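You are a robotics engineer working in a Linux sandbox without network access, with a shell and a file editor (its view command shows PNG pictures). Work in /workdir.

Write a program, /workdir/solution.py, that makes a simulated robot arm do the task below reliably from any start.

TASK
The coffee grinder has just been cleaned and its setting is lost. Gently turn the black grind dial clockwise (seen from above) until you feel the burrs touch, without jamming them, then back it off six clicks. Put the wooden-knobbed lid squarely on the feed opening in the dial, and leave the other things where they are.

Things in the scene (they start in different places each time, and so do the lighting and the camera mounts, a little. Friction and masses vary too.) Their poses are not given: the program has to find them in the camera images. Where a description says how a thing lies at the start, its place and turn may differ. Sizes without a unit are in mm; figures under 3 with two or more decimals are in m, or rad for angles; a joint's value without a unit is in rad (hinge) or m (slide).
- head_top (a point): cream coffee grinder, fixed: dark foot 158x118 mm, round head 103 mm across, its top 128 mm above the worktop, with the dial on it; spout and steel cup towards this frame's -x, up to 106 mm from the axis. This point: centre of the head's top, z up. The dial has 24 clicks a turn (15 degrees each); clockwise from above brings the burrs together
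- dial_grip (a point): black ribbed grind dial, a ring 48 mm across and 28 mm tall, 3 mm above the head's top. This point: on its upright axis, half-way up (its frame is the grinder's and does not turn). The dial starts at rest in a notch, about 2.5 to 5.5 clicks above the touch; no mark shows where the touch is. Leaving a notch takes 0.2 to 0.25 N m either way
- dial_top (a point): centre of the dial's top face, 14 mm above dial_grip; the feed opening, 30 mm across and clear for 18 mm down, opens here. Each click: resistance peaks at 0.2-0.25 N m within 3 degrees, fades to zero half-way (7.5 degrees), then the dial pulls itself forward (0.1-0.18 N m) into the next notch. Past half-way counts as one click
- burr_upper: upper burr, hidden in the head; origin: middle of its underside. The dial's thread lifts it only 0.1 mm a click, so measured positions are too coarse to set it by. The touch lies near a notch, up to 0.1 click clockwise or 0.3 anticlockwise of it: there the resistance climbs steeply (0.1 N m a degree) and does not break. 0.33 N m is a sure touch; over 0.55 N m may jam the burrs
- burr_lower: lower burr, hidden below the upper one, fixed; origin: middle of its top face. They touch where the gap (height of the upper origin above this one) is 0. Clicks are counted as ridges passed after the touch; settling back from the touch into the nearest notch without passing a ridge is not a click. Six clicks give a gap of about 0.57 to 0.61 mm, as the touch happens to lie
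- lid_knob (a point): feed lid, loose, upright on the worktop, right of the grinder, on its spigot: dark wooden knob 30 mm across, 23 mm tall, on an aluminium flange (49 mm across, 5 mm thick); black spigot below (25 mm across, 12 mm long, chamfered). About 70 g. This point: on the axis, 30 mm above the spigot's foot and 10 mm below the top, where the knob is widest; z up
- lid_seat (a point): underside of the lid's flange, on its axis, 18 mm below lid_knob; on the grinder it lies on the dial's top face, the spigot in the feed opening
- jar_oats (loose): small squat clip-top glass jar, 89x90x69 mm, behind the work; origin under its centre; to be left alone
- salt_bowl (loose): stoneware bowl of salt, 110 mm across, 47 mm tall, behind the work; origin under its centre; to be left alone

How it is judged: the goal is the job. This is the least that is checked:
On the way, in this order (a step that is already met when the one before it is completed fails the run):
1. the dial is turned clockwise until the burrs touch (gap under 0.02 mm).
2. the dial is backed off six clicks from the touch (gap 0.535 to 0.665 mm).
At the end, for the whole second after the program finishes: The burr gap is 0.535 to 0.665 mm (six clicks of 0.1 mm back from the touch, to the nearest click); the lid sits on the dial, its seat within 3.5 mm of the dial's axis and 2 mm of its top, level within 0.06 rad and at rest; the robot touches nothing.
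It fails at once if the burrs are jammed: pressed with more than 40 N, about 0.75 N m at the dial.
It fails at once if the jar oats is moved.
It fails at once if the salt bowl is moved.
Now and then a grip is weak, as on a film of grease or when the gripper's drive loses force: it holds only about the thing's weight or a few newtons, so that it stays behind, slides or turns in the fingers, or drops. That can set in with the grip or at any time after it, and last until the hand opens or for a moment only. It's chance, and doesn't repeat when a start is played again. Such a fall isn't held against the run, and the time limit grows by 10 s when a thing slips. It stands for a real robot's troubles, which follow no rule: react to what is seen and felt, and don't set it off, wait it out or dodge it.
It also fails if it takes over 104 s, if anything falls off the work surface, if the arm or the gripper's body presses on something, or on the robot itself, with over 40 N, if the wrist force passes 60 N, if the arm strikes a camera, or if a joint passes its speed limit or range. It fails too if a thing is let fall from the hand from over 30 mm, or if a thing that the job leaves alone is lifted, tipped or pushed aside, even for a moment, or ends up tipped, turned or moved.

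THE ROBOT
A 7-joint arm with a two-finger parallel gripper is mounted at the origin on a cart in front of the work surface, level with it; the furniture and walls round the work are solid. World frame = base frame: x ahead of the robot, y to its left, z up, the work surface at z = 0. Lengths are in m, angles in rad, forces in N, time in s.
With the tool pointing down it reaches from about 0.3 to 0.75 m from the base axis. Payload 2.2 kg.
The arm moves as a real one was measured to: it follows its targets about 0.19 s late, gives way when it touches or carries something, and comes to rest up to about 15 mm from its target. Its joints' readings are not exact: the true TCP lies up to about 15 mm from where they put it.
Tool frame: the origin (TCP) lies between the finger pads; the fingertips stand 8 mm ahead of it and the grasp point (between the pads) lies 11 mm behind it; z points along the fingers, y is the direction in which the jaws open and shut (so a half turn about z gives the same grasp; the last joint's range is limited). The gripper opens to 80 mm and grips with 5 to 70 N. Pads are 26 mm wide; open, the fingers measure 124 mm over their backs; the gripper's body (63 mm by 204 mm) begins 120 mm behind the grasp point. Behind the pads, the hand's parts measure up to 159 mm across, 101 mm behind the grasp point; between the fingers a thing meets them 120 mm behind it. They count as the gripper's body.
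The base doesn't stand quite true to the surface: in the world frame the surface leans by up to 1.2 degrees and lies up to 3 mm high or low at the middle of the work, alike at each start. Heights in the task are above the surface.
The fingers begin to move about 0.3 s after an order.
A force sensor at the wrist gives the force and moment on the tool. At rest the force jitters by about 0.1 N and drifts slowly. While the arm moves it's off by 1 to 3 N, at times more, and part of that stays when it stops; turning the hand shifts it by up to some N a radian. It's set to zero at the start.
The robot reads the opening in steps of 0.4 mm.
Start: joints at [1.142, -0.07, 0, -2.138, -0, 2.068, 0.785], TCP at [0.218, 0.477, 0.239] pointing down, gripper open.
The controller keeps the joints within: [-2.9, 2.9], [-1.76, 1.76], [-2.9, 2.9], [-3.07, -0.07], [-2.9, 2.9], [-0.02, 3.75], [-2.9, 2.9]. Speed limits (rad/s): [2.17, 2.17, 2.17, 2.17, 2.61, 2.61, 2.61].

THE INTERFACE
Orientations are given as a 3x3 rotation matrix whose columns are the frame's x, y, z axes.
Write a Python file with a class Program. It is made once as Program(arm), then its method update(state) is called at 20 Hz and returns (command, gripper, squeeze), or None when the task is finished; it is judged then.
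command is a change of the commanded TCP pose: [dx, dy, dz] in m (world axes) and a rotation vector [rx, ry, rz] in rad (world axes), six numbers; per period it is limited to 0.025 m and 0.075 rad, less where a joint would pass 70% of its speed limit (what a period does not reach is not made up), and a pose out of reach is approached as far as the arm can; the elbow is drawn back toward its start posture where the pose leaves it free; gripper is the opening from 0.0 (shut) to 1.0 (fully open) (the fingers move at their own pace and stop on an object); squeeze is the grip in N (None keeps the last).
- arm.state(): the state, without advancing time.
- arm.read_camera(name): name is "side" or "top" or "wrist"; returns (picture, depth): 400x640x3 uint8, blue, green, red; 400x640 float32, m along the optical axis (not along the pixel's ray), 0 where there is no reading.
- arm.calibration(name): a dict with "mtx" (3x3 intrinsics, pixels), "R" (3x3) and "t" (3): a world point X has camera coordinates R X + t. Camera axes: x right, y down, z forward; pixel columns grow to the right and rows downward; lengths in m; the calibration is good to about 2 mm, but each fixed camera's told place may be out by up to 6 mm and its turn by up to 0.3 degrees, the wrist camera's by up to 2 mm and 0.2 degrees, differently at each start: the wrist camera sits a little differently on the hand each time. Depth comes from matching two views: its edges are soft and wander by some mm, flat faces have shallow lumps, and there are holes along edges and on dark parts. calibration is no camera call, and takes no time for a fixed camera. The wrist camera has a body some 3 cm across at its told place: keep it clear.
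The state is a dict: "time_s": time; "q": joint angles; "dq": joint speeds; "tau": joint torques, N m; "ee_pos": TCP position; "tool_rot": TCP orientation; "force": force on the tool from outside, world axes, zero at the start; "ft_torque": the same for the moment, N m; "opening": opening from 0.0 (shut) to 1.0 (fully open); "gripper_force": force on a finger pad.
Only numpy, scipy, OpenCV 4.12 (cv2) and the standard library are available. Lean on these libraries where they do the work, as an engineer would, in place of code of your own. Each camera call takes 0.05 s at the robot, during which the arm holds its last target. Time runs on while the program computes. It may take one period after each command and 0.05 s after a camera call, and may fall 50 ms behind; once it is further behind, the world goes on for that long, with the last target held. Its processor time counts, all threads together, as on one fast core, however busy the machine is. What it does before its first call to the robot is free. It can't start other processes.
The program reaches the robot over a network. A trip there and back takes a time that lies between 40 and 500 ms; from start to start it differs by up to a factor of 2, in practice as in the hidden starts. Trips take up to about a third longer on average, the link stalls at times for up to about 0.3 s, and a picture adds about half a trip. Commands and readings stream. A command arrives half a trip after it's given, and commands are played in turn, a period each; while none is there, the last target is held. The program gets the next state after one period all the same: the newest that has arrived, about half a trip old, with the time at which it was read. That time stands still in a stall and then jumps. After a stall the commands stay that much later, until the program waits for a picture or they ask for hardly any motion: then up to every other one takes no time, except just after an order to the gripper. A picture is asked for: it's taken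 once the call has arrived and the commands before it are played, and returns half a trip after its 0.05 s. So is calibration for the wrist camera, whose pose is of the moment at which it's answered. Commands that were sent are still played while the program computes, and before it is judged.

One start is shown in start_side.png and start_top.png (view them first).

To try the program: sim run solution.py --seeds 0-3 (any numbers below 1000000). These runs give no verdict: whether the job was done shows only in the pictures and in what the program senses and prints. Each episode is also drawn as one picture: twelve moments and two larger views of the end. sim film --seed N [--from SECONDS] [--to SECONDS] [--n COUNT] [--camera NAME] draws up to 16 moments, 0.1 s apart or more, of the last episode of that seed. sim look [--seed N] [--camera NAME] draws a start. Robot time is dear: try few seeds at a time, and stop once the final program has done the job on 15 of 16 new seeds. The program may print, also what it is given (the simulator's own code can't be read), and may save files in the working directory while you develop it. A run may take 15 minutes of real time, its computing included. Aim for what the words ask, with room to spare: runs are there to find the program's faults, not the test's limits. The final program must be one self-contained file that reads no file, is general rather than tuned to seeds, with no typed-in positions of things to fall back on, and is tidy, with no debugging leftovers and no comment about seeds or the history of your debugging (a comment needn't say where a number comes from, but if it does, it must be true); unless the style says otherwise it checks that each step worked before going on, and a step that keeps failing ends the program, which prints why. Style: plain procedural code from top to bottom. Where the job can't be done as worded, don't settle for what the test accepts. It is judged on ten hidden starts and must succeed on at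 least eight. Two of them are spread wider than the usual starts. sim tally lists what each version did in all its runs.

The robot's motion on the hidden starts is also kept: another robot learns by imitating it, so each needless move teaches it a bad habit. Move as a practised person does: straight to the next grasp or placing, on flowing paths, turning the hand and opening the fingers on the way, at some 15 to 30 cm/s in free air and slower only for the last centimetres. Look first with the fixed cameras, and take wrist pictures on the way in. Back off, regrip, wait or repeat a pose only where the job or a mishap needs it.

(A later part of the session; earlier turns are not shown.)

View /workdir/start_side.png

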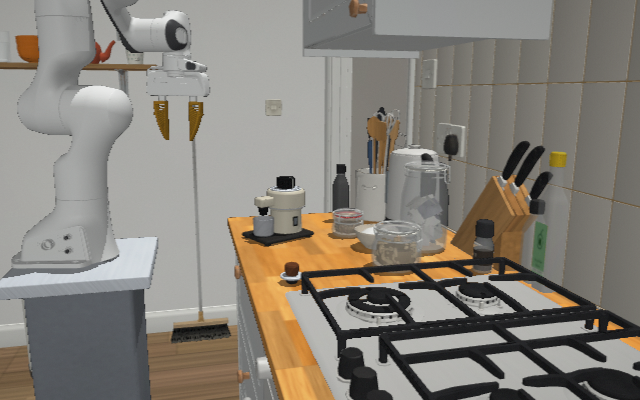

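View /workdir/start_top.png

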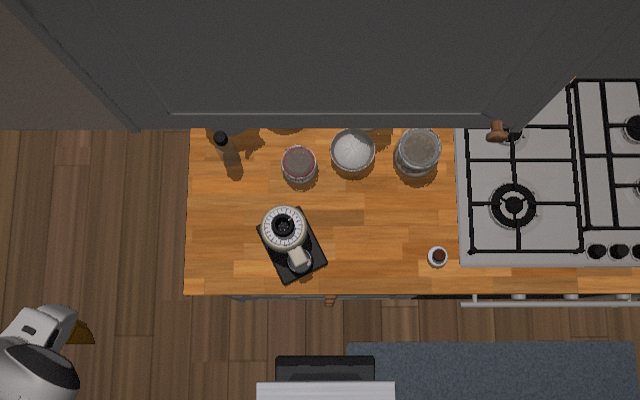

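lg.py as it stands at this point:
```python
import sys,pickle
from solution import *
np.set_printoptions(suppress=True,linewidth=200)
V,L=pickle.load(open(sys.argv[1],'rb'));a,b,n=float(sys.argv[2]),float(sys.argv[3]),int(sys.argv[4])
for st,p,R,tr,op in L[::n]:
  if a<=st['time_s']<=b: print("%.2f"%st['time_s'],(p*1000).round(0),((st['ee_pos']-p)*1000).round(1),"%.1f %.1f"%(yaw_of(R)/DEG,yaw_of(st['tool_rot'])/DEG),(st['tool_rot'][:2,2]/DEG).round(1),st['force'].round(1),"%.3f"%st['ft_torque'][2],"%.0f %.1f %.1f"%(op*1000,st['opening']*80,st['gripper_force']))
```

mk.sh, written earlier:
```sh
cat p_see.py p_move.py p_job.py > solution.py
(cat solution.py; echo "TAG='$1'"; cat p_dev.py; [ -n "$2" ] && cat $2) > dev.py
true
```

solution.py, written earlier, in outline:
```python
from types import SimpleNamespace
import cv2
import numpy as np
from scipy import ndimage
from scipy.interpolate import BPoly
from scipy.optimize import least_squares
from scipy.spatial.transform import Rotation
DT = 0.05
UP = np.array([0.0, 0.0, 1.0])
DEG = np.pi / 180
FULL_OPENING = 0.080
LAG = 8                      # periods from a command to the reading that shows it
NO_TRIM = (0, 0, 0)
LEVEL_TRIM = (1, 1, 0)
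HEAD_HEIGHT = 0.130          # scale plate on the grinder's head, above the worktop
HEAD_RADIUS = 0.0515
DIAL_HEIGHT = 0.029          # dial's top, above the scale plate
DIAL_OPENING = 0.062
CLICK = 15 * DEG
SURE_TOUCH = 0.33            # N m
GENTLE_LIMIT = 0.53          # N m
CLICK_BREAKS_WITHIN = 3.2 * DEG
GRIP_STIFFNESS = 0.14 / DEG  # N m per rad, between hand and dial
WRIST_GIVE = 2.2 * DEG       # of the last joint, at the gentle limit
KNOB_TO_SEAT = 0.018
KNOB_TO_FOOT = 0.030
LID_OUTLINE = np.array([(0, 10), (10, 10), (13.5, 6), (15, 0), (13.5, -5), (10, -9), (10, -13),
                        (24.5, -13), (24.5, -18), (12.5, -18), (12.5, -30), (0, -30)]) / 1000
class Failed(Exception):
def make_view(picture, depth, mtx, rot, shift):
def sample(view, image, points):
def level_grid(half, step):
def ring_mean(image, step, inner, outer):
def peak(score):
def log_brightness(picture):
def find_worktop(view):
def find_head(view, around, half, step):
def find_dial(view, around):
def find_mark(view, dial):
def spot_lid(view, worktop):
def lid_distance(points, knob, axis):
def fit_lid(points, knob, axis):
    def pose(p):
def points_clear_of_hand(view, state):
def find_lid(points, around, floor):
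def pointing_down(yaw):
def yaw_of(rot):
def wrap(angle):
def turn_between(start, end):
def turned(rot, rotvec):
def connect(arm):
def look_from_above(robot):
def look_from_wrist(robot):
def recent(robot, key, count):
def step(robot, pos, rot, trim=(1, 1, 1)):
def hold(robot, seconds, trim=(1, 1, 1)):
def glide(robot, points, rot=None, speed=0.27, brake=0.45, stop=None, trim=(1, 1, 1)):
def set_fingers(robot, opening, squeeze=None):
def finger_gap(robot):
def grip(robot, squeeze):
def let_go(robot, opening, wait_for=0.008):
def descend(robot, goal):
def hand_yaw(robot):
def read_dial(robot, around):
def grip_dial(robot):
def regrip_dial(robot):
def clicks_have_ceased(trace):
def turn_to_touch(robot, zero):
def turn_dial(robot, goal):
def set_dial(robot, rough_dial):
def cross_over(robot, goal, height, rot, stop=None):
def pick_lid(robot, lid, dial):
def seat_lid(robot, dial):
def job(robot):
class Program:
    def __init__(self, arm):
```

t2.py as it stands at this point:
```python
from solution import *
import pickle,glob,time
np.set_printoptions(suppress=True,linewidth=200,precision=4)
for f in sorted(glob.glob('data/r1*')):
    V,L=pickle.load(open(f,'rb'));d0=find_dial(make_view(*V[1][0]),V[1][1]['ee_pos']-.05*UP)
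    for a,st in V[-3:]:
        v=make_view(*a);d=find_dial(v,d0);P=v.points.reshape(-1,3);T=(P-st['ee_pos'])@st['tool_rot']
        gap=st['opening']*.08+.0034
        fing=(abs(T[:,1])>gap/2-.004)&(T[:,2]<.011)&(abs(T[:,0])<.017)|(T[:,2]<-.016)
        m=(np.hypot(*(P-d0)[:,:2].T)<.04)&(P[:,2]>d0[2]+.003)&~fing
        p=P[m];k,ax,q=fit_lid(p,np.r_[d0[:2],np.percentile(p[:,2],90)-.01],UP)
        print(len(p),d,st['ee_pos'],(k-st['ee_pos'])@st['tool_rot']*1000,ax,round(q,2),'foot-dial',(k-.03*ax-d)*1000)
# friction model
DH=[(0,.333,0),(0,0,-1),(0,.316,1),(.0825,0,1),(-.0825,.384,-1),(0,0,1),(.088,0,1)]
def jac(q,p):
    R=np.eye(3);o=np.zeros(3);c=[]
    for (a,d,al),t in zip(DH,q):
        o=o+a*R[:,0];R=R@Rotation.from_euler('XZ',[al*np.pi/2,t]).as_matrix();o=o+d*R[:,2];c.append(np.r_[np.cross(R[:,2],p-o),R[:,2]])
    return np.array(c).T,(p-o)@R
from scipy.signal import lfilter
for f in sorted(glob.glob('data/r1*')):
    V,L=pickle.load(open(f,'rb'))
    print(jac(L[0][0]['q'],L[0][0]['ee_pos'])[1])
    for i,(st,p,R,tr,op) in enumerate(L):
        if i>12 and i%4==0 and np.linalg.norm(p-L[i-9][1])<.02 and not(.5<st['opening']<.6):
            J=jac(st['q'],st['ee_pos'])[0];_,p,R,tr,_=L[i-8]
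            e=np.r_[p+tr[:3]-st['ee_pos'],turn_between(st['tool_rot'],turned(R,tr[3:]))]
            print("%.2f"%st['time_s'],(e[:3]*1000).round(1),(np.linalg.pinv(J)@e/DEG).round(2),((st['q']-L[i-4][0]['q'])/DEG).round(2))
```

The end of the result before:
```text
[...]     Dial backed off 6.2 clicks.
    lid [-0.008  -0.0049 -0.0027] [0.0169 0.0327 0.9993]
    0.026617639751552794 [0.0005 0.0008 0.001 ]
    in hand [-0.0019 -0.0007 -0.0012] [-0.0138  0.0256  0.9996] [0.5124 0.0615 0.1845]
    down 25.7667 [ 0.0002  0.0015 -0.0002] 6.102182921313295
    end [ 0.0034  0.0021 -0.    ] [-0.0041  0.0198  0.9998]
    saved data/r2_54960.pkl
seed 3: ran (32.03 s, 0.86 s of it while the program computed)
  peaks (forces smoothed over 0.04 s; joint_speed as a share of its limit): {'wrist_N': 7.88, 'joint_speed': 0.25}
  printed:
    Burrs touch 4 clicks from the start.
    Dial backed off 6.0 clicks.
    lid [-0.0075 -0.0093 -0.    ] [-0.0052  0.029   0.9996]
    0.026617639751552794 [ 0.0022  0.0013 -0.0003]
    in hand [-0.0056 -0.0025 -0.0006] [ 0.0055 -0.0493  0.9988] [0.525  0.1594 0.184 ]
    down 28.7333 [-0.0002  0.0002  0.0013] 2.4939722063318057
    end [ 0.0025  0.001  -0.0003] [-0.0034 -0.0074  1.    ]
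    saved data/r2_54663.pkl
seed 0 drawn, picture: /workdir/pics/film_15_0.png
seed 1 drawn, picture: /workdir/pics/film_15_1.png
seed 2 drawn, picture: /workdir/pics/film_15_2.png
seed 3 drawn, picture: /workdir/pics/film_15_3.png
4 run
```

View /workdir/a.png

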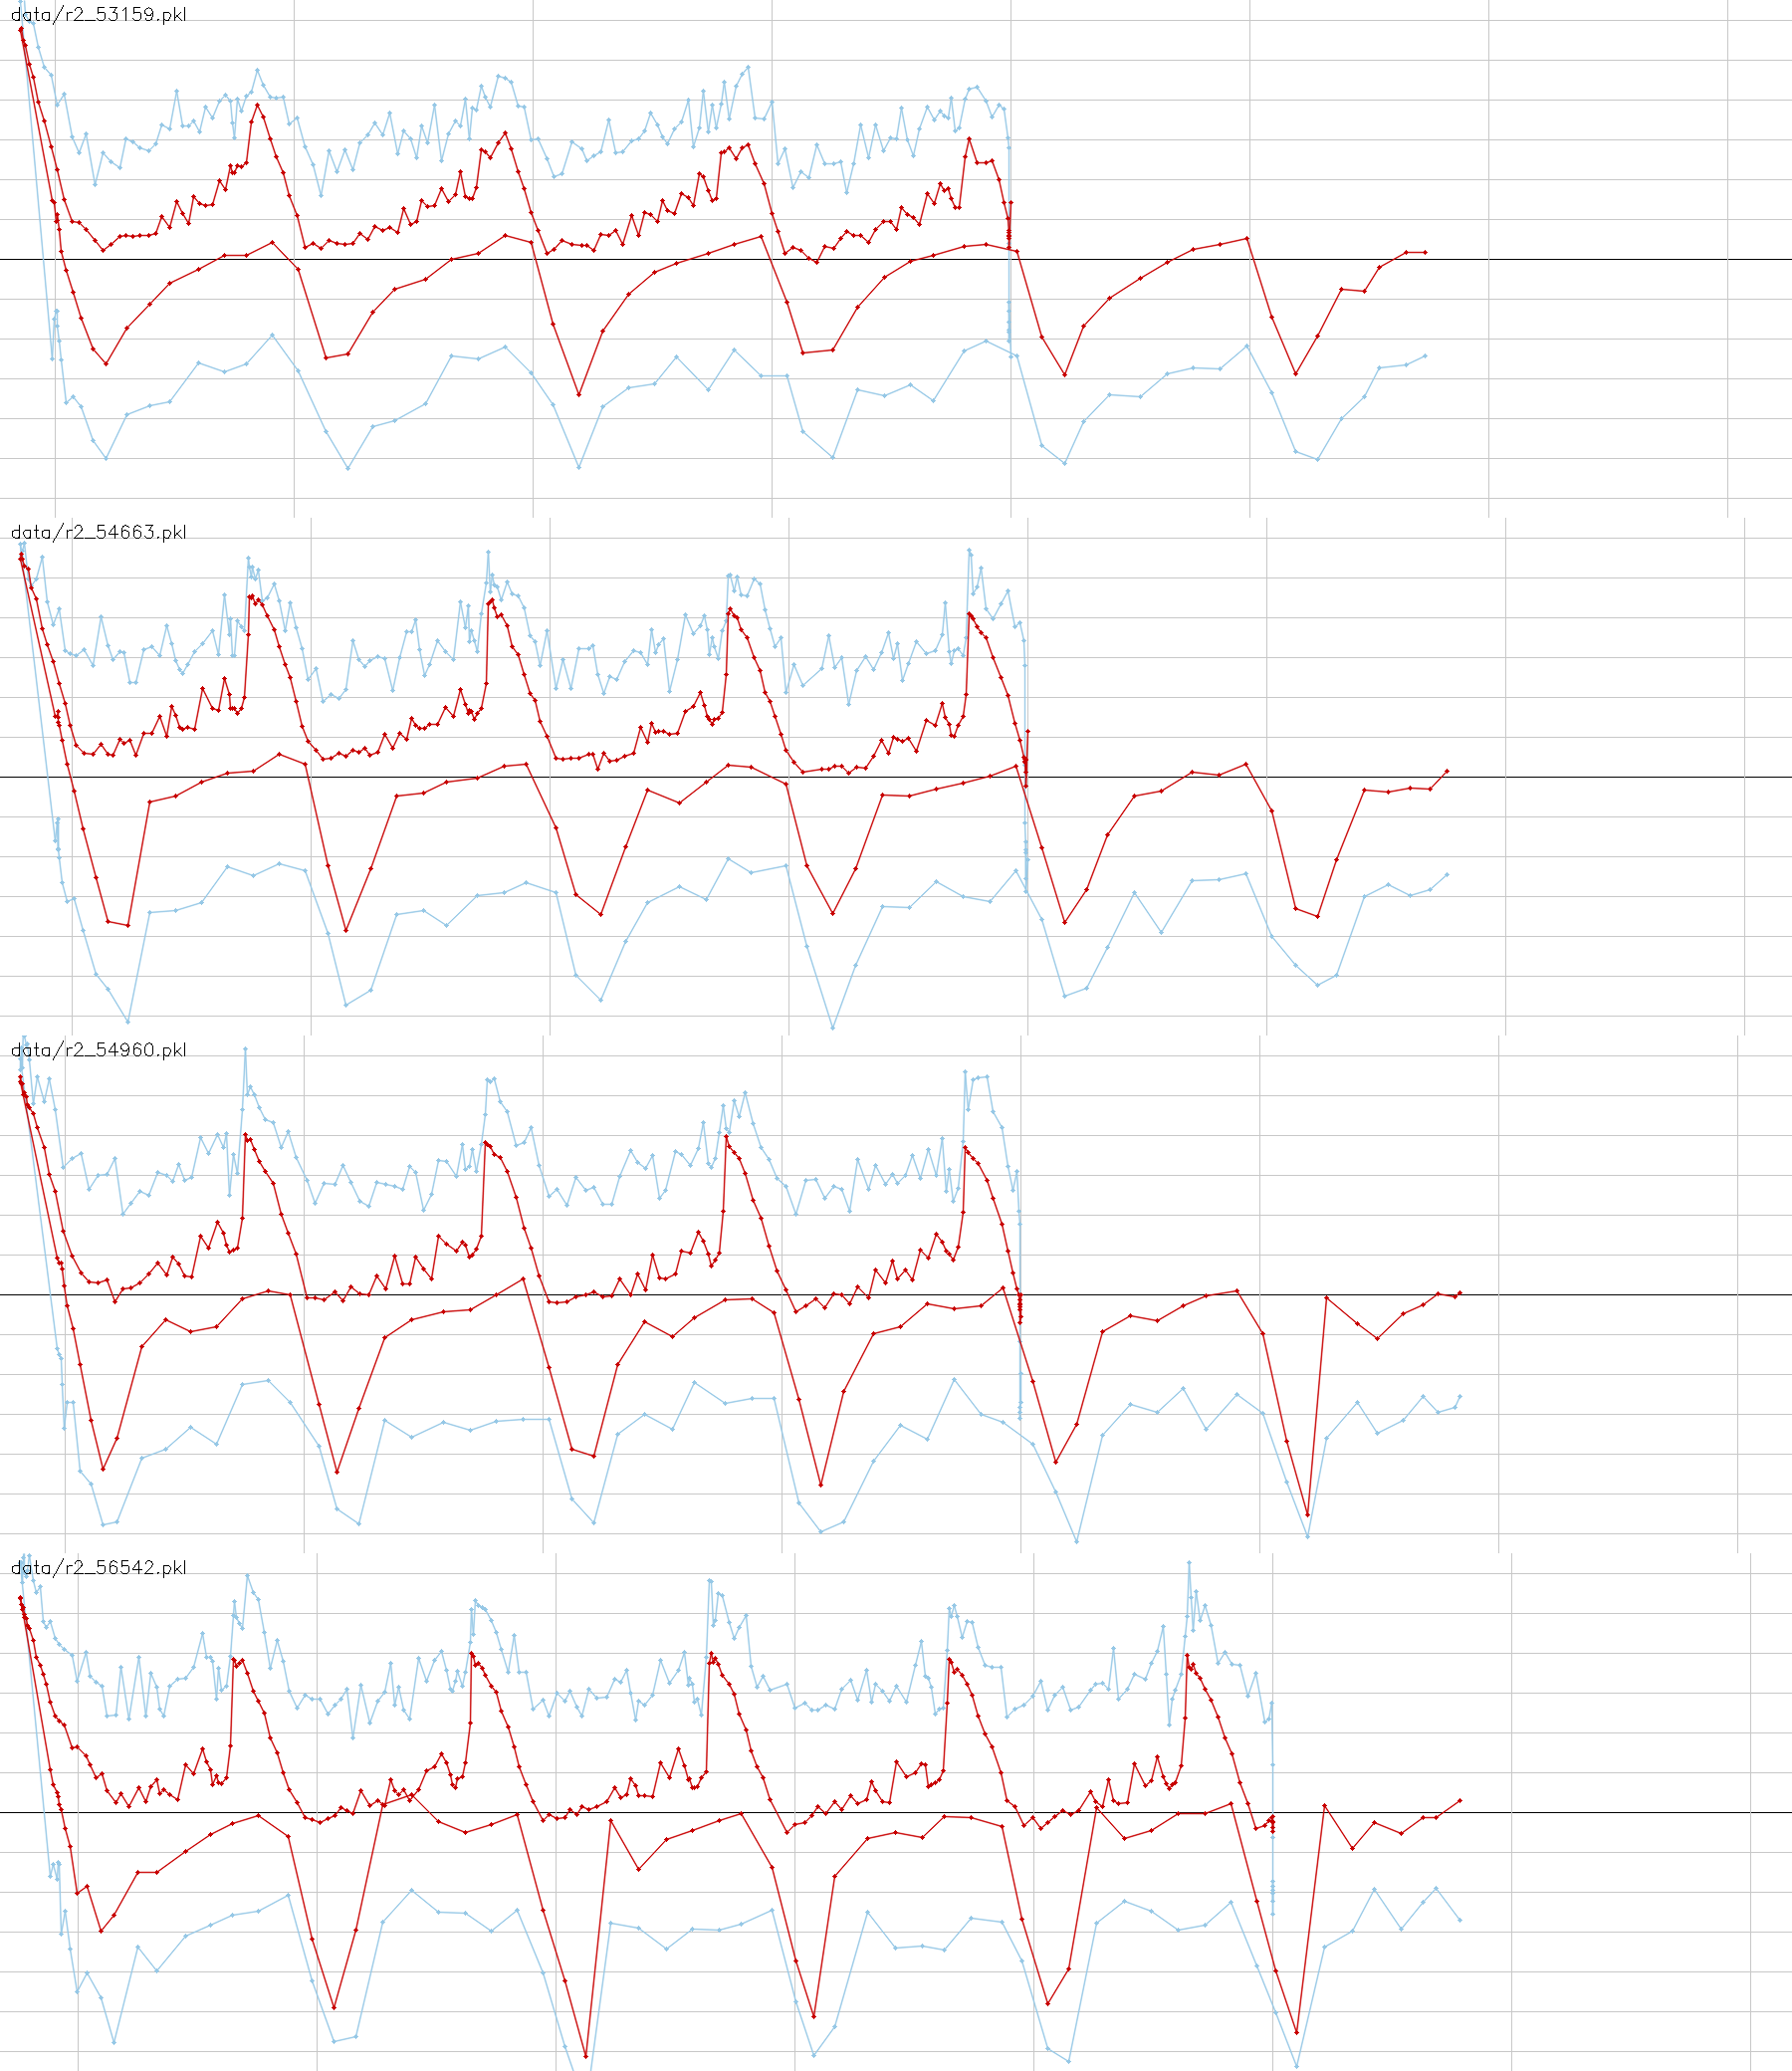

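```bash
cd /workdir; cat > t4.py <<'E'
from solution import *
import pickle,glob,sys
for f in sys.argv[1:]:
    V,L=pickle.load(open(f,'rb'))
    m=np.array([l[0]['ft_torque'][2] for l in L]);t=np.array([l[0]['time_s'] for l in L]);h=np.array([yaw_of(l[0]['tool_rot']) for l in L])/DEG
    i=[l[4] for l in L].index(0);z=np.median(m[i:i+12]);m=np.convolve(m-z,[.5,.5])[:-1]
    lab,n=ndimage.label(m>.33);print(f,'zero %.3f'%z,' | '.join("%.2f %.2fs %.1fd"%(m[lab==k].max(),np.ptp(t[lab==k]),np.ptp(h[lab==k])) for k in range(1,n+1)),'min %.2f'%m.min())
    if n: print('   ',m[lab==n].round(2))
E
python3 t4.py data/r2*; python3 lg.py data/r2_56542.pkl 22 35 3
```

View /workdir/pics/film_15_3.png

```text
data/r2_53159.pkl zero -0.013 0.38 0.10s 0.7d | 0.59 0.69s 2.0d min -0.25
    [0.38 0.44 0.49 0.53 0.56 0.58 0.59 0.37]
data/r2_54663.pkl zero -0.004 0.41 0.20s 0.8d | 0.42 0.24s 0.9d | 0.44 0.34s 1.3d | 0.46 0.40s 1.6d | 0.56 0.86s 2.2d min -0.37
    [0.36 0.41 0.46 0.5  0.53 0.54 0.56 0.56 0.35]
data/r2_54960.pkl zero -0.004 0.37 0.10s 0.5d | 0.39 0.10s 0.5d | 0.38 0.20s 1.0d | 0.40 0.15s 0.6d | 0.54 0.56s 1.5d min -0.46
    [0.34 0.4  0.44 0.47 0.48 0.49 0.51 0.51 0.52 0.53 0.54 0.54]
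data/r2_56542.pkl zero -0.017 0.40 0.29s 1.0d | 0.40 0.26s 0.9d | 0.40 0.24s 0.8d | 0.41 0.25s 0.8d | 0.40 0.24s 0.9d | 0.55 1.08s 1.9d min -0.50
    [0.35 0.37 0.4  0.43 0.45 0.46 0.48 0.49 0.5  0.51 0.52 0.53 0.53 0.55
 0.55 0.34]
22.06 [492.  73. 204.] [ 15.2  62.6 -50. ] 34.9 35.5 [ 0.1 -0.5] [ 1.3 -0.3 -0.8] -0.002 62 62.1 0.0
22.22 [484.  33. 203.] [ 23.7  96.  -31.1] 34.0 35.4 [ 0.3 -0.5] [ 1.5  1.1 -0.5] -0.004 62 62.1 0.0
22.37 [476.  -6. 195.] [ 30.5 107.9  -2.6] 33.0 34.9 [ 0.5 -0.4] [1.4 2.4 0.5] -0.010 62 62.1 0.0
22.52 [469. -44. 183.] [ 34.2 103.3  19.4] 31.9 33.8 [ 0.8 -0.1] [1.7 0.8 1.4] -0.028 62 62.1 0.0
22.67 [462. -79. 164.] [29.3 95.4 34.6] 31.0 32.6 [0.1 0.2] [ 1.7 -0.9  0.5] -0.015 62 62.1 0.0
22.82 [ 457. -105.  138.] [21.4 83.1 51.2] 30.4 31.5 [-0.8  0.3] [ 2.   0.  -0.1] -0.022 62 62.1 0.0
22.96 [ 454. -118.  113.] [15.  61.5 62.9] 30.1 30.6 [-0.7  0.4] [ 0.5 -0.5 -0.6] -0.027 62 62.1 0.0
23.12 [ 454. -121.   96.] [ 5.9 31.9 60.4] 30.0 29.8 [-0.2  0.5] [ 0.7 -0.8  0.5] 0.010 62 62.1 0.0
23.27 [ 454. -121.   88.] [-0.8 11.5 43.7] 30.0 29.4 [-0.   0.2] [ 0.5 -2.   0.1] -0.030 62 62.1 0.0
23.41 [ 454. -121.   88.] [-4.   3.5 22.1] 30.0 29.5 [-0.3 -0.3] [ 1.5 -1.2 -0.4] -0.020 62 62.1 0.0
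23.57 [ 453. -122.   87.] [-4.   1.6  6.8] 30.0 29.7 [-0.7 -0.6] [ 2.4 -1.  -0.9] -0.021 62 62.1 0.0
24.05 [ 449. -123.   74.] [-0.4  3.3 13.6] 30.0 29.8 [-0.8 -0.7] [ 1.5 -0.8 -0.4] -0.014 62 62.1 0.0
24.06 [ 449. -124.   59.] [-0.1  3.5 28.8] 30.0 29.8 [-0.8 -0.7] [ 1.5 -0.9 -0.4] -0.007 62 62.1 0.0
24.35 [ 449. -124.   48.] [ 0.1  2.1 39.7] 30.0 29.8 [-0.7 -0.7] [ 1.7 -1.1  0.1] 0.007 62 62.1 0.0
24.50 [ 449. -124.   41.] [ 0.   1.3 46.2] 30.0 29.8 [-0.7 -0.7] [ 1.3 -1.2  0.2] 0.002 62 62.1 0.0
24.64 [ 449. -124.   38.] [ 1.   0.9 43.6] 30.0 29.8 [-0.4 -0.7] [ 1.4 -0.2  0.8] 0.002 62 62.1 0.0
24.79 [ 449. -124.   38.] [ 0.6  0.7 29.7] 30.0 29.9 [-0.3 -0.7] [ 0.6 -1.2  0.2] -0.010 0 62.1 0.0
24.94 [ 449. -124.   38.] [ 0.3  0.6 15.7] 30.0 29.9 [-0.5 -0.7] [ 1.7 -0.3 -0.8] -0.011 0 62.1 0.0
25.10 [ 449. -124.   38.] [-0.2  0.5  5.6] 30.0 29.9 [-0.7 -0.7] [ 1.3 -0.6 -0.7] -0.017 0 62.1 0.0
25.25 [ 449. -124.   38.] [-0.6  0.2  1. ] 30.0 29.9 [-0.8 -0.7] [ 1.8 -1.4 -0.3] -0.011 0 62.1 0.0
25.40 [ 449. -124.   38.] [-0.6 -0.1 -0.3] 30.0 29.9 [-0.8 -0.6] [ 1.5 -0.8 -0. ] -0.020 0 62.1 0.0
25.55 [ 449. -124.   38.] [-0.3 -0.3 -1.3] 30.0 29.9 [-0.7 -0.6] [ 1.5 -1.   0.1] -0.002 0 53.6 0.0
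25.70 [ 449. -124.   38.] [-0.3 -0.3 -2.8] 30.0 29.9 [-0.7 -0.6] [ 1.3 -1.   0.4] -0.015 0 38.8 0.0
25.85 [ 449. -124.   39.] [-0.4 -0.  -5.2] 30.0 29.9 [-0.7 -0.6] [ 1.1 -0.7  2.1] -0.021 0 26.6 20.0
26.00 [ 449. -124.   53.] [ -0.3  -0.1 -18.7] 30.0 29.8 [-0.7 -0.5] [ 0.7 -0.5  3.2] -0.026 0 26.6 20.0
26.15 [ 449. -123.   80.] [ -0.4  -0.7 -45.8] 30.0 29.8 [-0.7 -0.5] [ 0.6 -0.7  4.1] -0.013 0 26.6 20.0
26.30 [ 450. -120.  119.] [ -1.1  -3.8 -84.7] 30.0 29.8 [-0.7 -0.5] [ 0.4 -0.6  4.6] 0.006 0 26.6 20.0
26.45 [ 452. -111.  158.] [  -2.9  -13.1 -123.7] 30.0 29.8 [-0.6 -0.4] [ 1.2 -1.  -0.8] -0.001 0 26.6 20.0
26.60 [456. -89. 191.] [  -4.7  -35.2 -152.7] 30.0 29.8 [-0.2 -0.5] [ 0.9 -0.8 -1.7] 0.009 0 26.6 20.0
26.75 [464. -55. 211.] [  -8.9  -68.1 -153.5] 30.0 29.8 [-0.2 -0.2] [ 1.2 -2.  -2.9] -0.021 0 26.6 20.0
26.90 [472. -16. 221.] [ -13.1 -102.8 -125.7] 30.0 30.1 [-0.2  0.3] [ 1.  -0.8 -2.3] -0.011 0 26.6 20.0
26.92 [480.  23. 225.] [ -21.  -141.5 -124.7] 30.0 30.2 [-0.2  0.3] [ 1.6 -0.4 -2. ] -0.013 0 26.6 20.0
27.20 [489.  63. 225.] [ -23.2 -153.5  -47.6] 30.0 30.6 [0.5 0.5] [ 0.1 -2.3  0.5] -0.003 0 26.6 20.0
27.35 [496.  95. 224.] [ -25.  -154.4  -21.9] 30.0 30.8 [0.8 0.1] [ 1.2 -0.5 -0.7] -0.028 0 26.6 20.0
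27.50 [500. 118. 221.] [ -23.5 -138.1   -8.7] 30.0 31.1 [ 1.  -0.4] [2.1 0.4 0.6] -0.015 0 26.6 20.0
27.64 [503. 131. 218.] [ -21.2 -113.5   -0. ] 30.0 31.2 [ 1.3 -0.8] [ 0.8 -0.2  0.1] -0.010 0 26.6 20.0
27.80 [504. 133. 216.] [-15.1 -75.3   5.7] 30.0 31.2 [ 1.5 -0.8] [ 1.9  0.6 -0.8] 0.006 0 26.6 20.0
27.95 [504. 133. 216.] [ -8.7 -41.9   6.7] 30.0 31.2 [ 1.6 -0.7] [ 1.2 -0.9 -0.6] -0.001 0 26.6 20.0
28.86 [505. 132. 213.] [4.1 1.  3.6] 30.0 30.9 [1.1 0. ] [ 1.8 -0.4 -0.9] -0.014 0 26.6 20.0
29.01 [505. 132. 209.] [3.7 1.2 7.8] 30.0 30.9 [1.1 0. ] [ 1.8 -0.4 -1. ] -0.031 0 26.6 20.0
29.16 [506. 132. 205.] [ 3.5  1.  11.6] 30.0 30.8 [1. 0.] [ 2.  -0.9 -0.6] -0.017 0 26.6 20.0
29.31 [506. 132. 201.] [ 3.   0.6 13.6] 30.0 30.8 [0.8 0. ] [ 1.2 -0.8 -0.6] 0.002 0 26.6 20.0
29.46 [506. 132. 197.] [ 2.2  0.6 14.5] 30.0 30.8 [0.4 0. ] [ 1.3 -0.5 -1. ] -0.012 0 26.6 20.0
29.60 [506. 132. 192.] [ 1.4  0.8 15.6] 30.0 30.8 [0.1 0. ] [ 1.  -0.4 -1.5] -0.020 0 26.6 20.0
29.75 [506. 132. 188.] [-0.2  0.8 16.3] 30.0 30.8 [-0.4 -0. ] [ 1.6  0.  -0.8] -0.019 0 26.6 20.0
29.90 [506. 132. 184.] [-2.   0.4 16.7] 30.0 30.8 [-0.7 -0.1] [ 1.6 -0.2 -1.5] -0.022 0 26.6 20.0
30.06 [506. 132. 180.] [-2.5  0.3 16.7] 30.0 30.8 [-0.8 -0. ] [ 1.5 -0.9 -0.7] -0.004 0 26.6 20.0
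30.15 [506. 132. 176.] [-2.6  0.3 18.3] 30.0 30.7 [-0.8 -0. ] [ 1.2 -0.8 -0.6] -0.012 0 26.6 20.0
30.36 [506. 132. 171.] [-2.3  0.4 16.9] 30.0 30.7 [-0.8  0.1] [ 1.7 -0.9 -1.5] -0.004 0 26.6 20.0
30.51 [506. 132. 170.] [-2.2  0.5 15.5] 30.0 30.7 [-0.9  0.1] [ 1.6 -0.8 -1.2] -0.016 0 26.6 20.0
30.66 [506. 132. 170.] [-1.6  0.6 13.8] 30.0 30.7 [-0.8  0.1] [ 1.6 -0.9 -0.6] -0.025 0 26.6 20.0
30.79 [506. 132. 170.] [-1.2  0.6 10.9] 30.0 30.7 [-0.8  0.1] [ 1.4 -0.3 -0.5] -0.023 0 26.6 20.0
30.96 [506. 132. 177.] [-1.   0.7  3.3] 30.0 30.7 [-0.8  0.2] [-0.7 -1.   4.5] -0.032 56 26.6 20.0
31.11 [506. 132. 177.] [-1.   0.7  3.3] 30.0 30.6 [-0.8  0.2] [-0.4 -1.2  4.1] -0.012 56 26.6 20.0
31.26 [506. 132. 177.] [-1.   0.7  3.3] 30.0 30.6 [-0.8  0.2] [-0.5 -1.2  4.2] -0.024 56 26.6 20.0
31.40 [506. 132. 177.] [-1.   0.7  3.4] 30.0 30.6 [-0.8  0.2] [ 0.2 -1.   2. ] -0.035 56 26.6 20.0
31.56 [506. 132. 177.] [-1.   0.8  3.4] 30.0 30.7 [-0.7  0.2] [ 1.5 -0.8  0.6] -0.020 56 32.5 0.0
31.71 [506. 132. 186.] [-1.   0.7 -5.5] 30.0 30.6 [-0.7  0.2] [ 1.4 -0.8  0.3] -0.025 56 47.0 0.0
31.86 [506. 132. 206.] [ -0.9   0.5 -25.6] 30.0 30.6 [-0.8  0.2] [ 1.6 -0.8  0.5] -0.012 56 55.5 0.0
32.01 [506. 132. 219.] [ -0.9   0.5 -38.5] 30.0 30.6 [-0.8  0.2] [ 1.5 -0.7  0.4] -0.019 56 55.8 0.0
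32.16 [506. 132. 222.] [  0.    0.7 -40.6] 30.0 30.6 [-0.6  0.2] [ 1.2 -0.7 -0. ] 0.002 56 55.8 0.0
32.31 [506. 132. 222.] [  5.    1.8 -31.3] 30.0 30.6 [0.1 0.4] [ 2.6 -1.1 -1.8] -0.010 56 55.8 0.0
```

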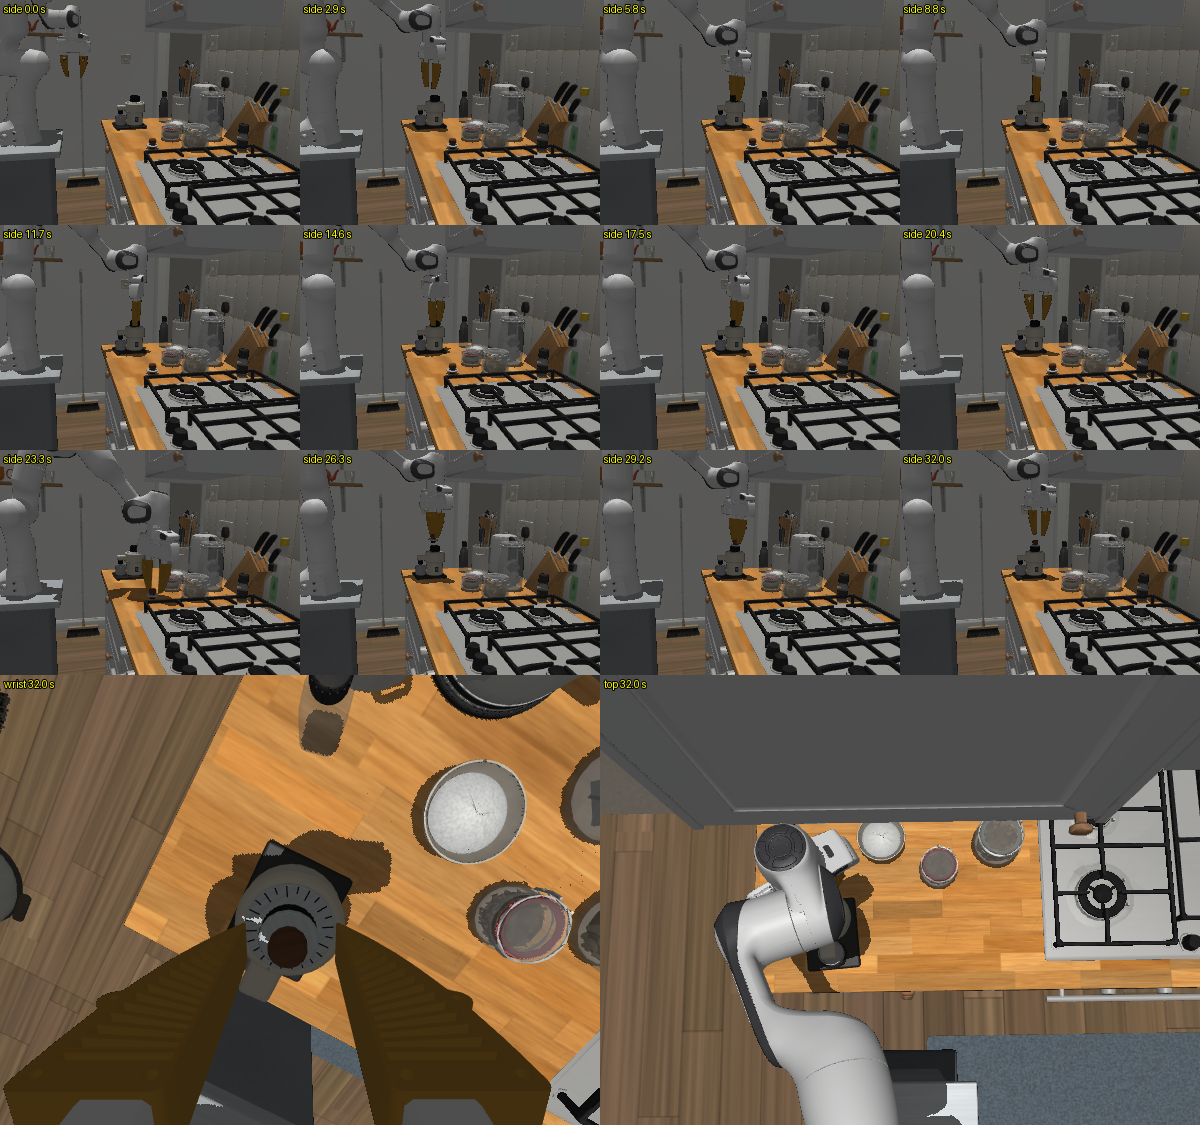

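```bash
cd /workdir; cat > t5.py <<'E'
from solution import *
import pickle,glob,sys
np.set_printoptions(suppress=True,linewidth=200,precision=1)
rows=[]
def circ(I,v,c,r,ax,col,o,S):
    a=np.linspace(0,6.283,40);B=np.linalg.svd(ax[None])[2][1:];p=c+r*np.c_[np.cos(a),np.sin(a)]@B
    q=(p@v.rot.T+v.shift)@v.mtx.T;q=(q[:,:2]/q[:,2:]-o+.5)*S-.5
    for x in q: cv2.circle(I,(int(round(x[0])),int(round(x[1]))),1,col,-1)
for f in sys.argv[1:]:
    V,L=pickle.load(open(f,'rb'));d0=find_dial(make_view(*V[1][0]),V[1][1]['ee_pos']-.05*UP);row=[]
    for j,(a,st) in enumerate(V[-3:]):
        v=make_view(*a);P=points_clear_of_hand(v,st);d=None
        if j==0: k,ax=find_lid(P,st['ee_pos']-.055*UP,d0[2]-.159+.010)
        else: d=find_dial(v,d0);k,ax=find_lid(P,st['ee_pos'] if j==1 else d+.02*UP,d[2]+.004)
        q=v.mtx@(v.rot@k+v.shift);o=(q[:2]/q[2]).astype(int)-[50,65];S=5
        I=cv2.resize((255*(v.picture[o[1]:o[1]+100,o[0]:o[0]+100]/255)**.6).astype('u1'),None,fx=S,fy=S,interpolation=cv2.INTER_CUBIC)
        circ(I,v,k,.015,UP,(0,255,0),o,S);circ(I,v,k-.013*UP,.0245,UP,(0,0,255),o,S);circ(I,v,k-.018*UP,.0245,UP,(255,0,0),o,S)
        if d is not None: circ(I,v,d-.028*UP,.024,UP,(0,255,255),o,S);circ(I,v,d,.024,UP,(255,255,0),o,S)
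        row.append(I)
    rows.append(np.vstack(row))
cv2.imwrite('a.png',np.hstack(rows))
E
python3 t5.py data/r2*
```

View /workdir/a.png

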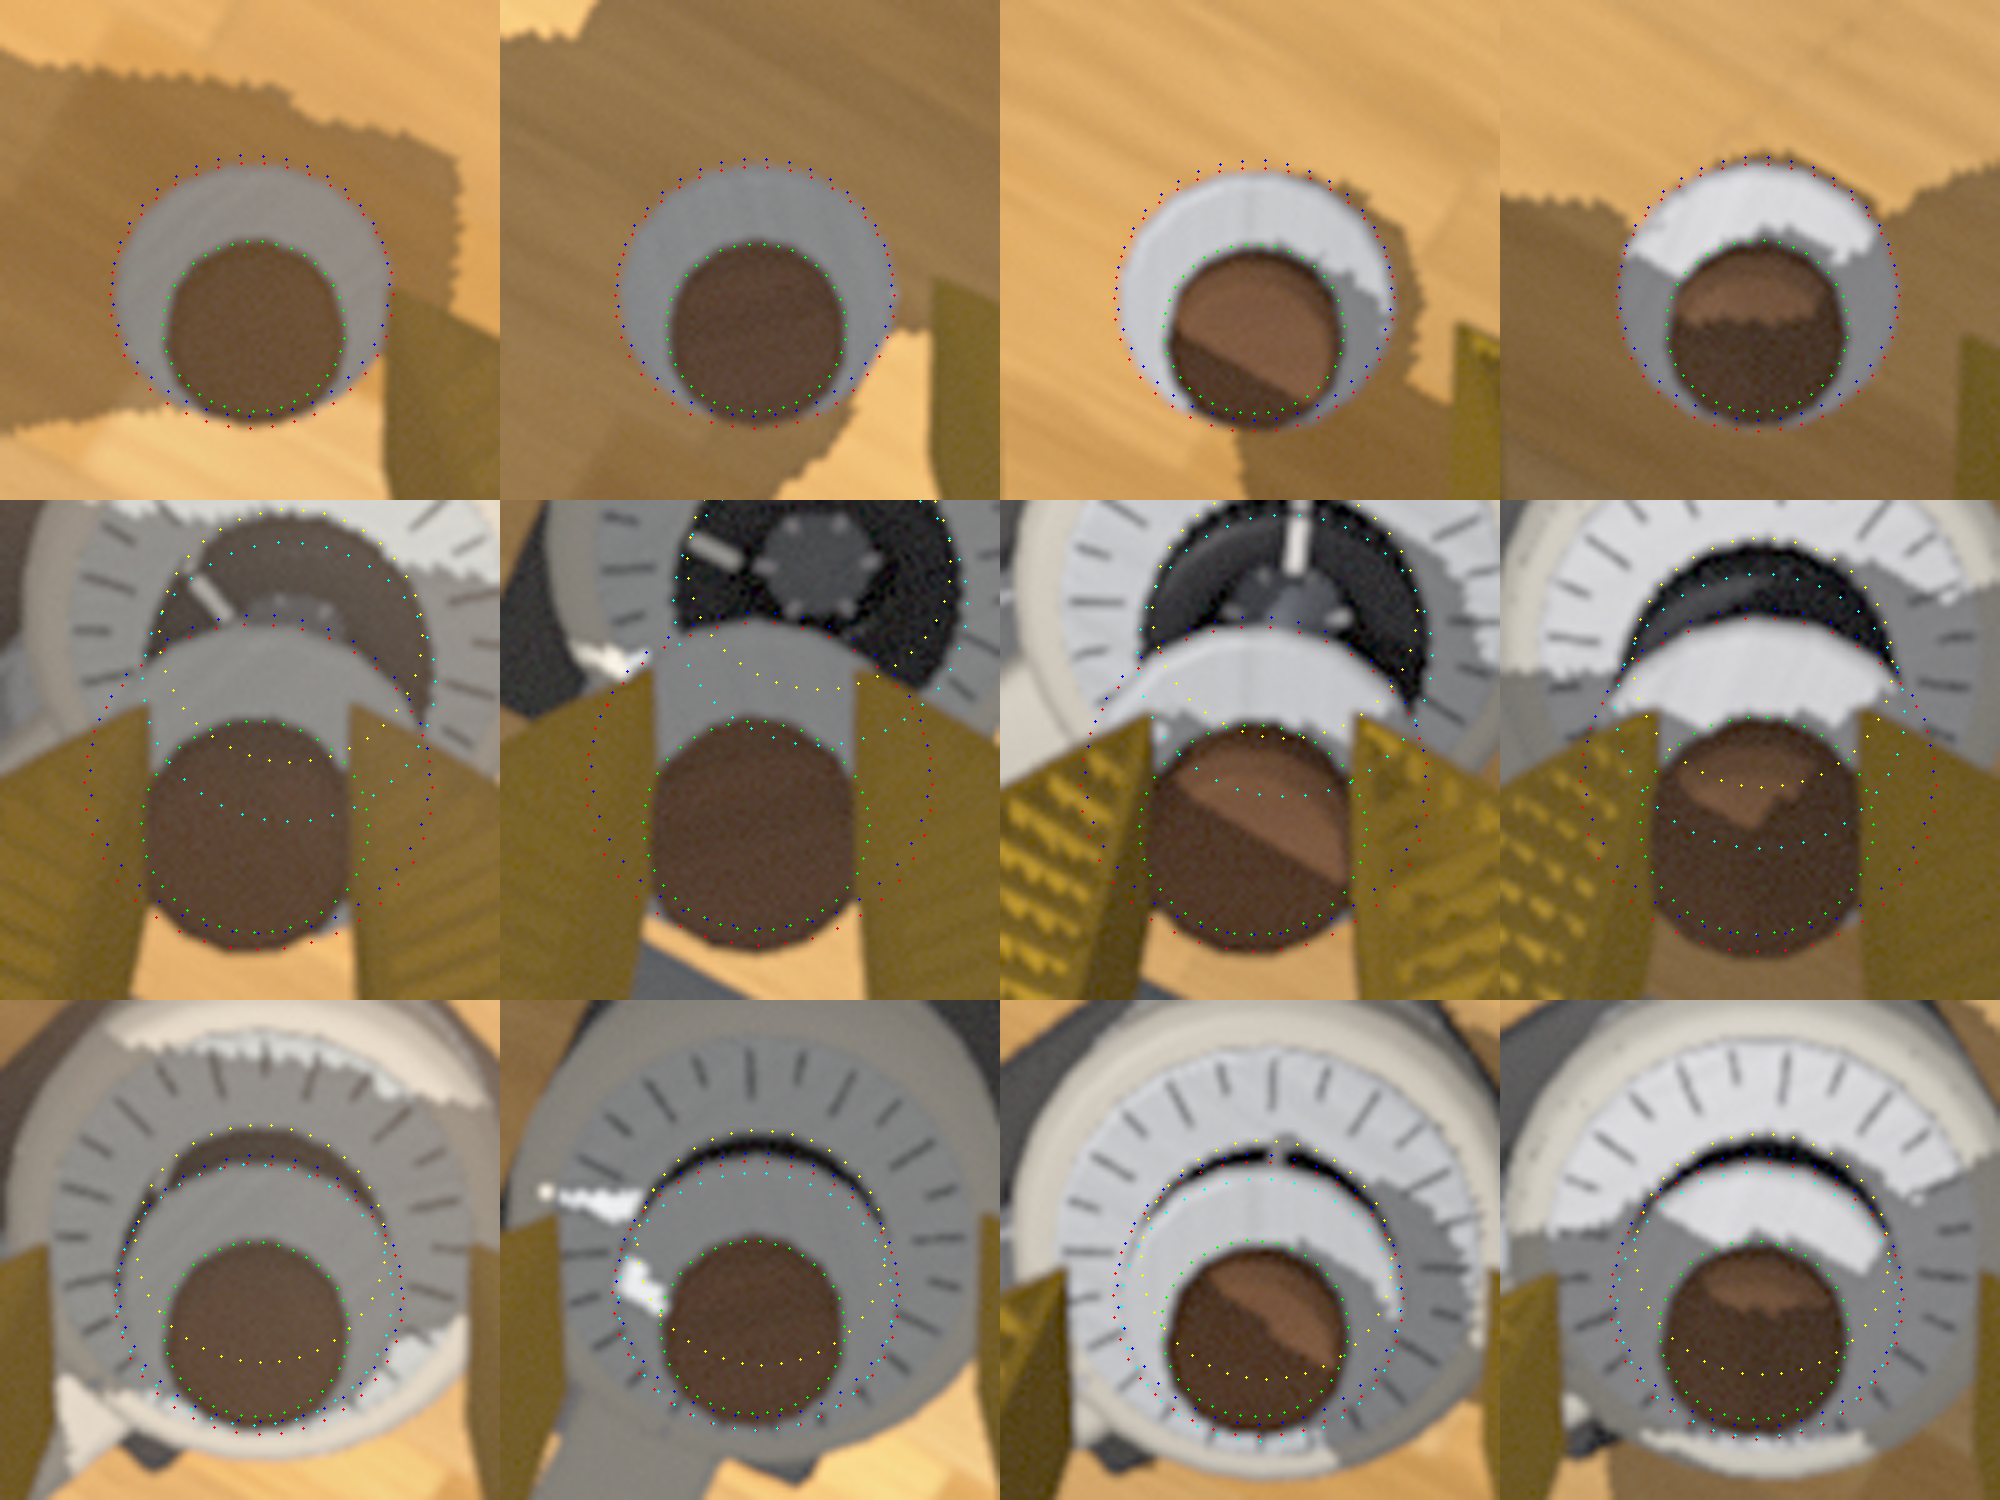

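```bash
cd /workdir; cat > t6.py <<'E'
import solution as S
from solution import *
import pickle,glob,sys
np.set_printoptions(suppress=True,linewidth=200,precision=1)
D=[pickle.load(open(f,'rb')) for f in sorted(glob.glob('data/r2*'))]
for top in ([(10,10),(13.5,6),(15,0)],[(11.5,10),(14.3,6),(15,0)],[(12.5,10),(15,6),(15,0)],[(13.5,10),(15.5,7),(15.5,0)]):
  S.LID_OUTLINE[1:4]=np.array(top)/1000;print(top)
  for V,L in D:
    d0=find_dial(make_view(*V[1][0]),V[1][1]['ee_pos']-.05*UP);o=[]
    for j,(a,st) in enumerate(V[-3:]):
        v=make_view(*a);P=points_clear_of_hand(v,st)
        if j==0: k,ax=find_lid(P,st['ee_pos']-.055*UP,d0[2]-.159+.010);o+=[k*1000,ax*100]
        else: d=find_dial(v,d0);k,ax=find_lid(P,st['ee_pos'] if j==1 else d+.02*UP,d[2]+.004);o+=[(k-(st['ee_pos'] if j==1 else d+.018*UP))@st['tool_rot']*1000,ax*100]
    print(*o)
DH=[(0,.333,0),(0,0,-1),(0,.316,1),(.0825,0,1),(-.0825,.384,-1),(0,0,1),(.088,0,1)]
exec(open('t2.py').read().split('# friction model')[1].split('from scipy.signal')[0])
for V,L in D: print([round(1000*np.linalg.norm((jac(st['q'],st['ee_pos'])[0]@st['dq'])[:3]).item()) for a,st in V[1:]])
E
python3 t6.py
cat > x2.py <<'E'
def job(robot):
    view = look_from_above(robot)
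    worktop = find_worktop(view)
    dial = find_head(view, worktop + HEAD_HEIGHT * UP, 0.4, 0.004) + DIAL_HEIGHT * UP + [.012,-.003,.006]
    lid = spot_lid(view, worktop)+ [.008,-.008,.008]
    set_fingers(robot,.062)
    yield from pick_lid(robot, lid, dial+.03*UP)
    n=[0]; N=[6,9,11,14][int(abs(lid[1])*1e4)%4];print(N)
    def st():
        n[0]+=1
        if n[0]==N: set_fingers(robot,.05)
    yield from cross_over(robot, dial + 0.050 * UP, dial[2] + 0.065, None, st)
    yield from glide(robot,[np.array([.42,-.05,.24])],pointing_down(0))
    yield from hold(robot,.5)
    look_from_wrist(robot)
E
sh mk.sh x2 x2.py; sim run dev.py --seeds 4-7
```

```text
[(10, 10), (13.5, 6), (15, 0)]
[ 447.9 -235.    39.3] [ 1.5  4.1 99.9] [-2.2 -1.4  1.1] [-5.4  8.2 99.5] [1.1 1.1 0. ] [ -0.1   0.7 100. ]
[ 521.3 -199.4   38.9] [-0.7  3.5 99.9] [-6.1 -0.7  0.6] [ 0.6 -4.9 99.9] [3.  0.3 0.1] [ -0.   -0.4 100. ]
[ 479.8 -184.3   37.2] [ 0.8  3.3 99.9] [-1.9 -0.4  1.1] [ -1.4   2.6 100. ] [ 3.8 -0.1  0.2] [ -0.8   0.5 100. ]
[ 449.1 -123.6   37.6] [ 2.4  2.6 99.9] [ 0.1 -0.4 -3.7] [ -1.   1. 100.] [ 2.6  0.1 -0.2] [  0.9   1.1 100. ]
[(11.5, 10), (14.3, 6), (15, 0)]
[ 447.5 -235.2   39.1] [ 0.5  3.3 99.9] [-2.7 -2.1  1.3] [-5.6  7.5 99.6] [0.6 0.9 0.2] [ -1.2   0.5 100. ]
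[ 521.  -199.6   38.7] [-1.6  3.1 99.9] [-6.7 -0.8  0.7] [-0.1 -5.7 99.8] [2.4 0.3 0.3] [ -1.   -0.9 100. ]
[ 479.4 -184.7   37. ] [  0.    2.3 100. ] [-2.5 -0.6  1.3] [ -2.    2.2 100. ] [ 3.4 -0.2  0.4] [ -1.8   0.2 100. ]
[ 448.8 -123.9   37.4] [  1.    1.6 100. ] [-0.5 -0.7 -3.5] [ -1.4   0.3 100. ] [2.2 0.1 0.1] [ -0.6   0.6 100. ]
[(12.5, 10), (15, 6), (15, 0)]
[ 447.  -235.8   39.1] [  0.2   2.9 100. ] [-3.3 -2.5  1.4] [-5.6  7.3 99.6] [0.2 0.9 0.3] [ -1.7   0.3 100. ]
[ 520.4 -199.9   38.7] [-2.   2.9 99.9] [-7.3 -0.8  0.8] [-0.2 -6.1 99.8] [1.9 0.4 0.3] [ -1.2  -1.2 100. ]
[ 479.  -185.1   36.9] [ -0.4   1.9 100. ] [-3.  -0.6  1.4] [ -2.1   2.1 100. ] [ 3.  -0.4  0.4] [ -2.1   0.1 100. ]
[ 448.5 -124.1   37.3] [  0.6   1.3 100. ] [-1.1 -1.1 -3.4] [ -1.9   0.2 100. ] [1.6 0.3 0.2] [ -0.9   0.2 100. ]
[(13.5, 10), (15.5, 7), (15.5, 0)]
[ 446.5 -236.3   39. ] [  0.    2.3 100. ] [-4.  -2.6  1.5] [-5.7  6.7 99.6] [-0.6  1.1  0.4] [ -2.1   0.1 100. ]
[ 519.7 -200.1   38.6] [-2.4  2.7 99.9] [-8.  -1.2  0.8] [-0.2 -6.  99.8] [1.3 0.5 0.4] [ -1.5  -1.4 100. ]
[ 478.7 -185.5   36.8] [ -0.5   1.7 100. ] [-3.6 -0.9  1.4] [-2.6  2.1 99.9] [ 2.4 -0.6  0.5] [ -2.3   0.  100. ]
[ 447.8 -124.4   37.2] [ -0.2   0.7 100. ] [-1.9 -1.  -3.4] [ -2.4  -0.3 100. ] [1.  0.5 0.2] [ -1.3   0.  100. ]
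[8, 1, 13, 4, 12, 4]
[9, 1, 1, 29, 26, 3]
[12, 2, 3, 3, 15, 5]
[8, 1, 4, 3, 3, 4]
seed 4: ran (10.72 s, 0.4 s of it while the program computed)
  peaks (forces smoothed over 0.04 s; joint_speed as a share of its limit): {'wrist_N': 2.41, 'joint_speed': 0.32}
  printed:
    lid [ 0.0088 -0.0013 -0.0039] [0.0311 0.0243 0.9992]
    0.026617639751552794 [ 0.0006 -0.0003  0.0026]
    6
    saved data/x2_56823.pkl
seed 5: ran (11.62 s, 0.54 s of it while the program computed)
  peaks (forces smoothed over 0.04 s; joint_speed as a share of its limit): {'wrist_N': 5.96, 'joint_speed': 0.31}
  printed:
    lid [0.0044 0.0029 0.0079] [-0.0066  0.035   0.9994]
    0.026617639751552794 [0.0019 0.0021 0.0004]
    6
    saved data/x2_55613.pkl
seed 6: ran (11.86 s, 0.3 s of it while the program computed)
  peaks (forces smoothed over 0.04 s; joint_speed as a share of its limit): {'wrist_N': 2.38, 'joint_speed': 0.3}
  printed:
    lid [0.0034 0.0021 0.0037] [0.021  0.0318 0.9993]
    0.026617639751552794 [ 0.0034  0.0011 -0.003 ]
    6
    saved data/x2_54204.pkl
seed 7: ran (11.02 s, 0.58 s of it while the program computed)
  peaks (forces smoothed over 0.04 s; joint_speed as a share of its limit): {'wrist_N': 4.45, 'joint_speed': 0.3}
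  printed:
    lid [ 0.0017  0.0035 -0.0002] [0.0092 0.014  0.9999]
    0.026617639751552794 [0.0006 0.0002 0.0024]
    9
    saved data/x2_54319.pkl
seed 4 drawn, picture: /workdir/pics/film_19_4.png
seed 5 drawn, picture: /workdir/pics/film_19_5.png
seed 6 drawn, picture: /workdir/pics/film_19_6.png
seed 7 drawn, picture: /workdir/pics/film_19_7.png
4 run
```

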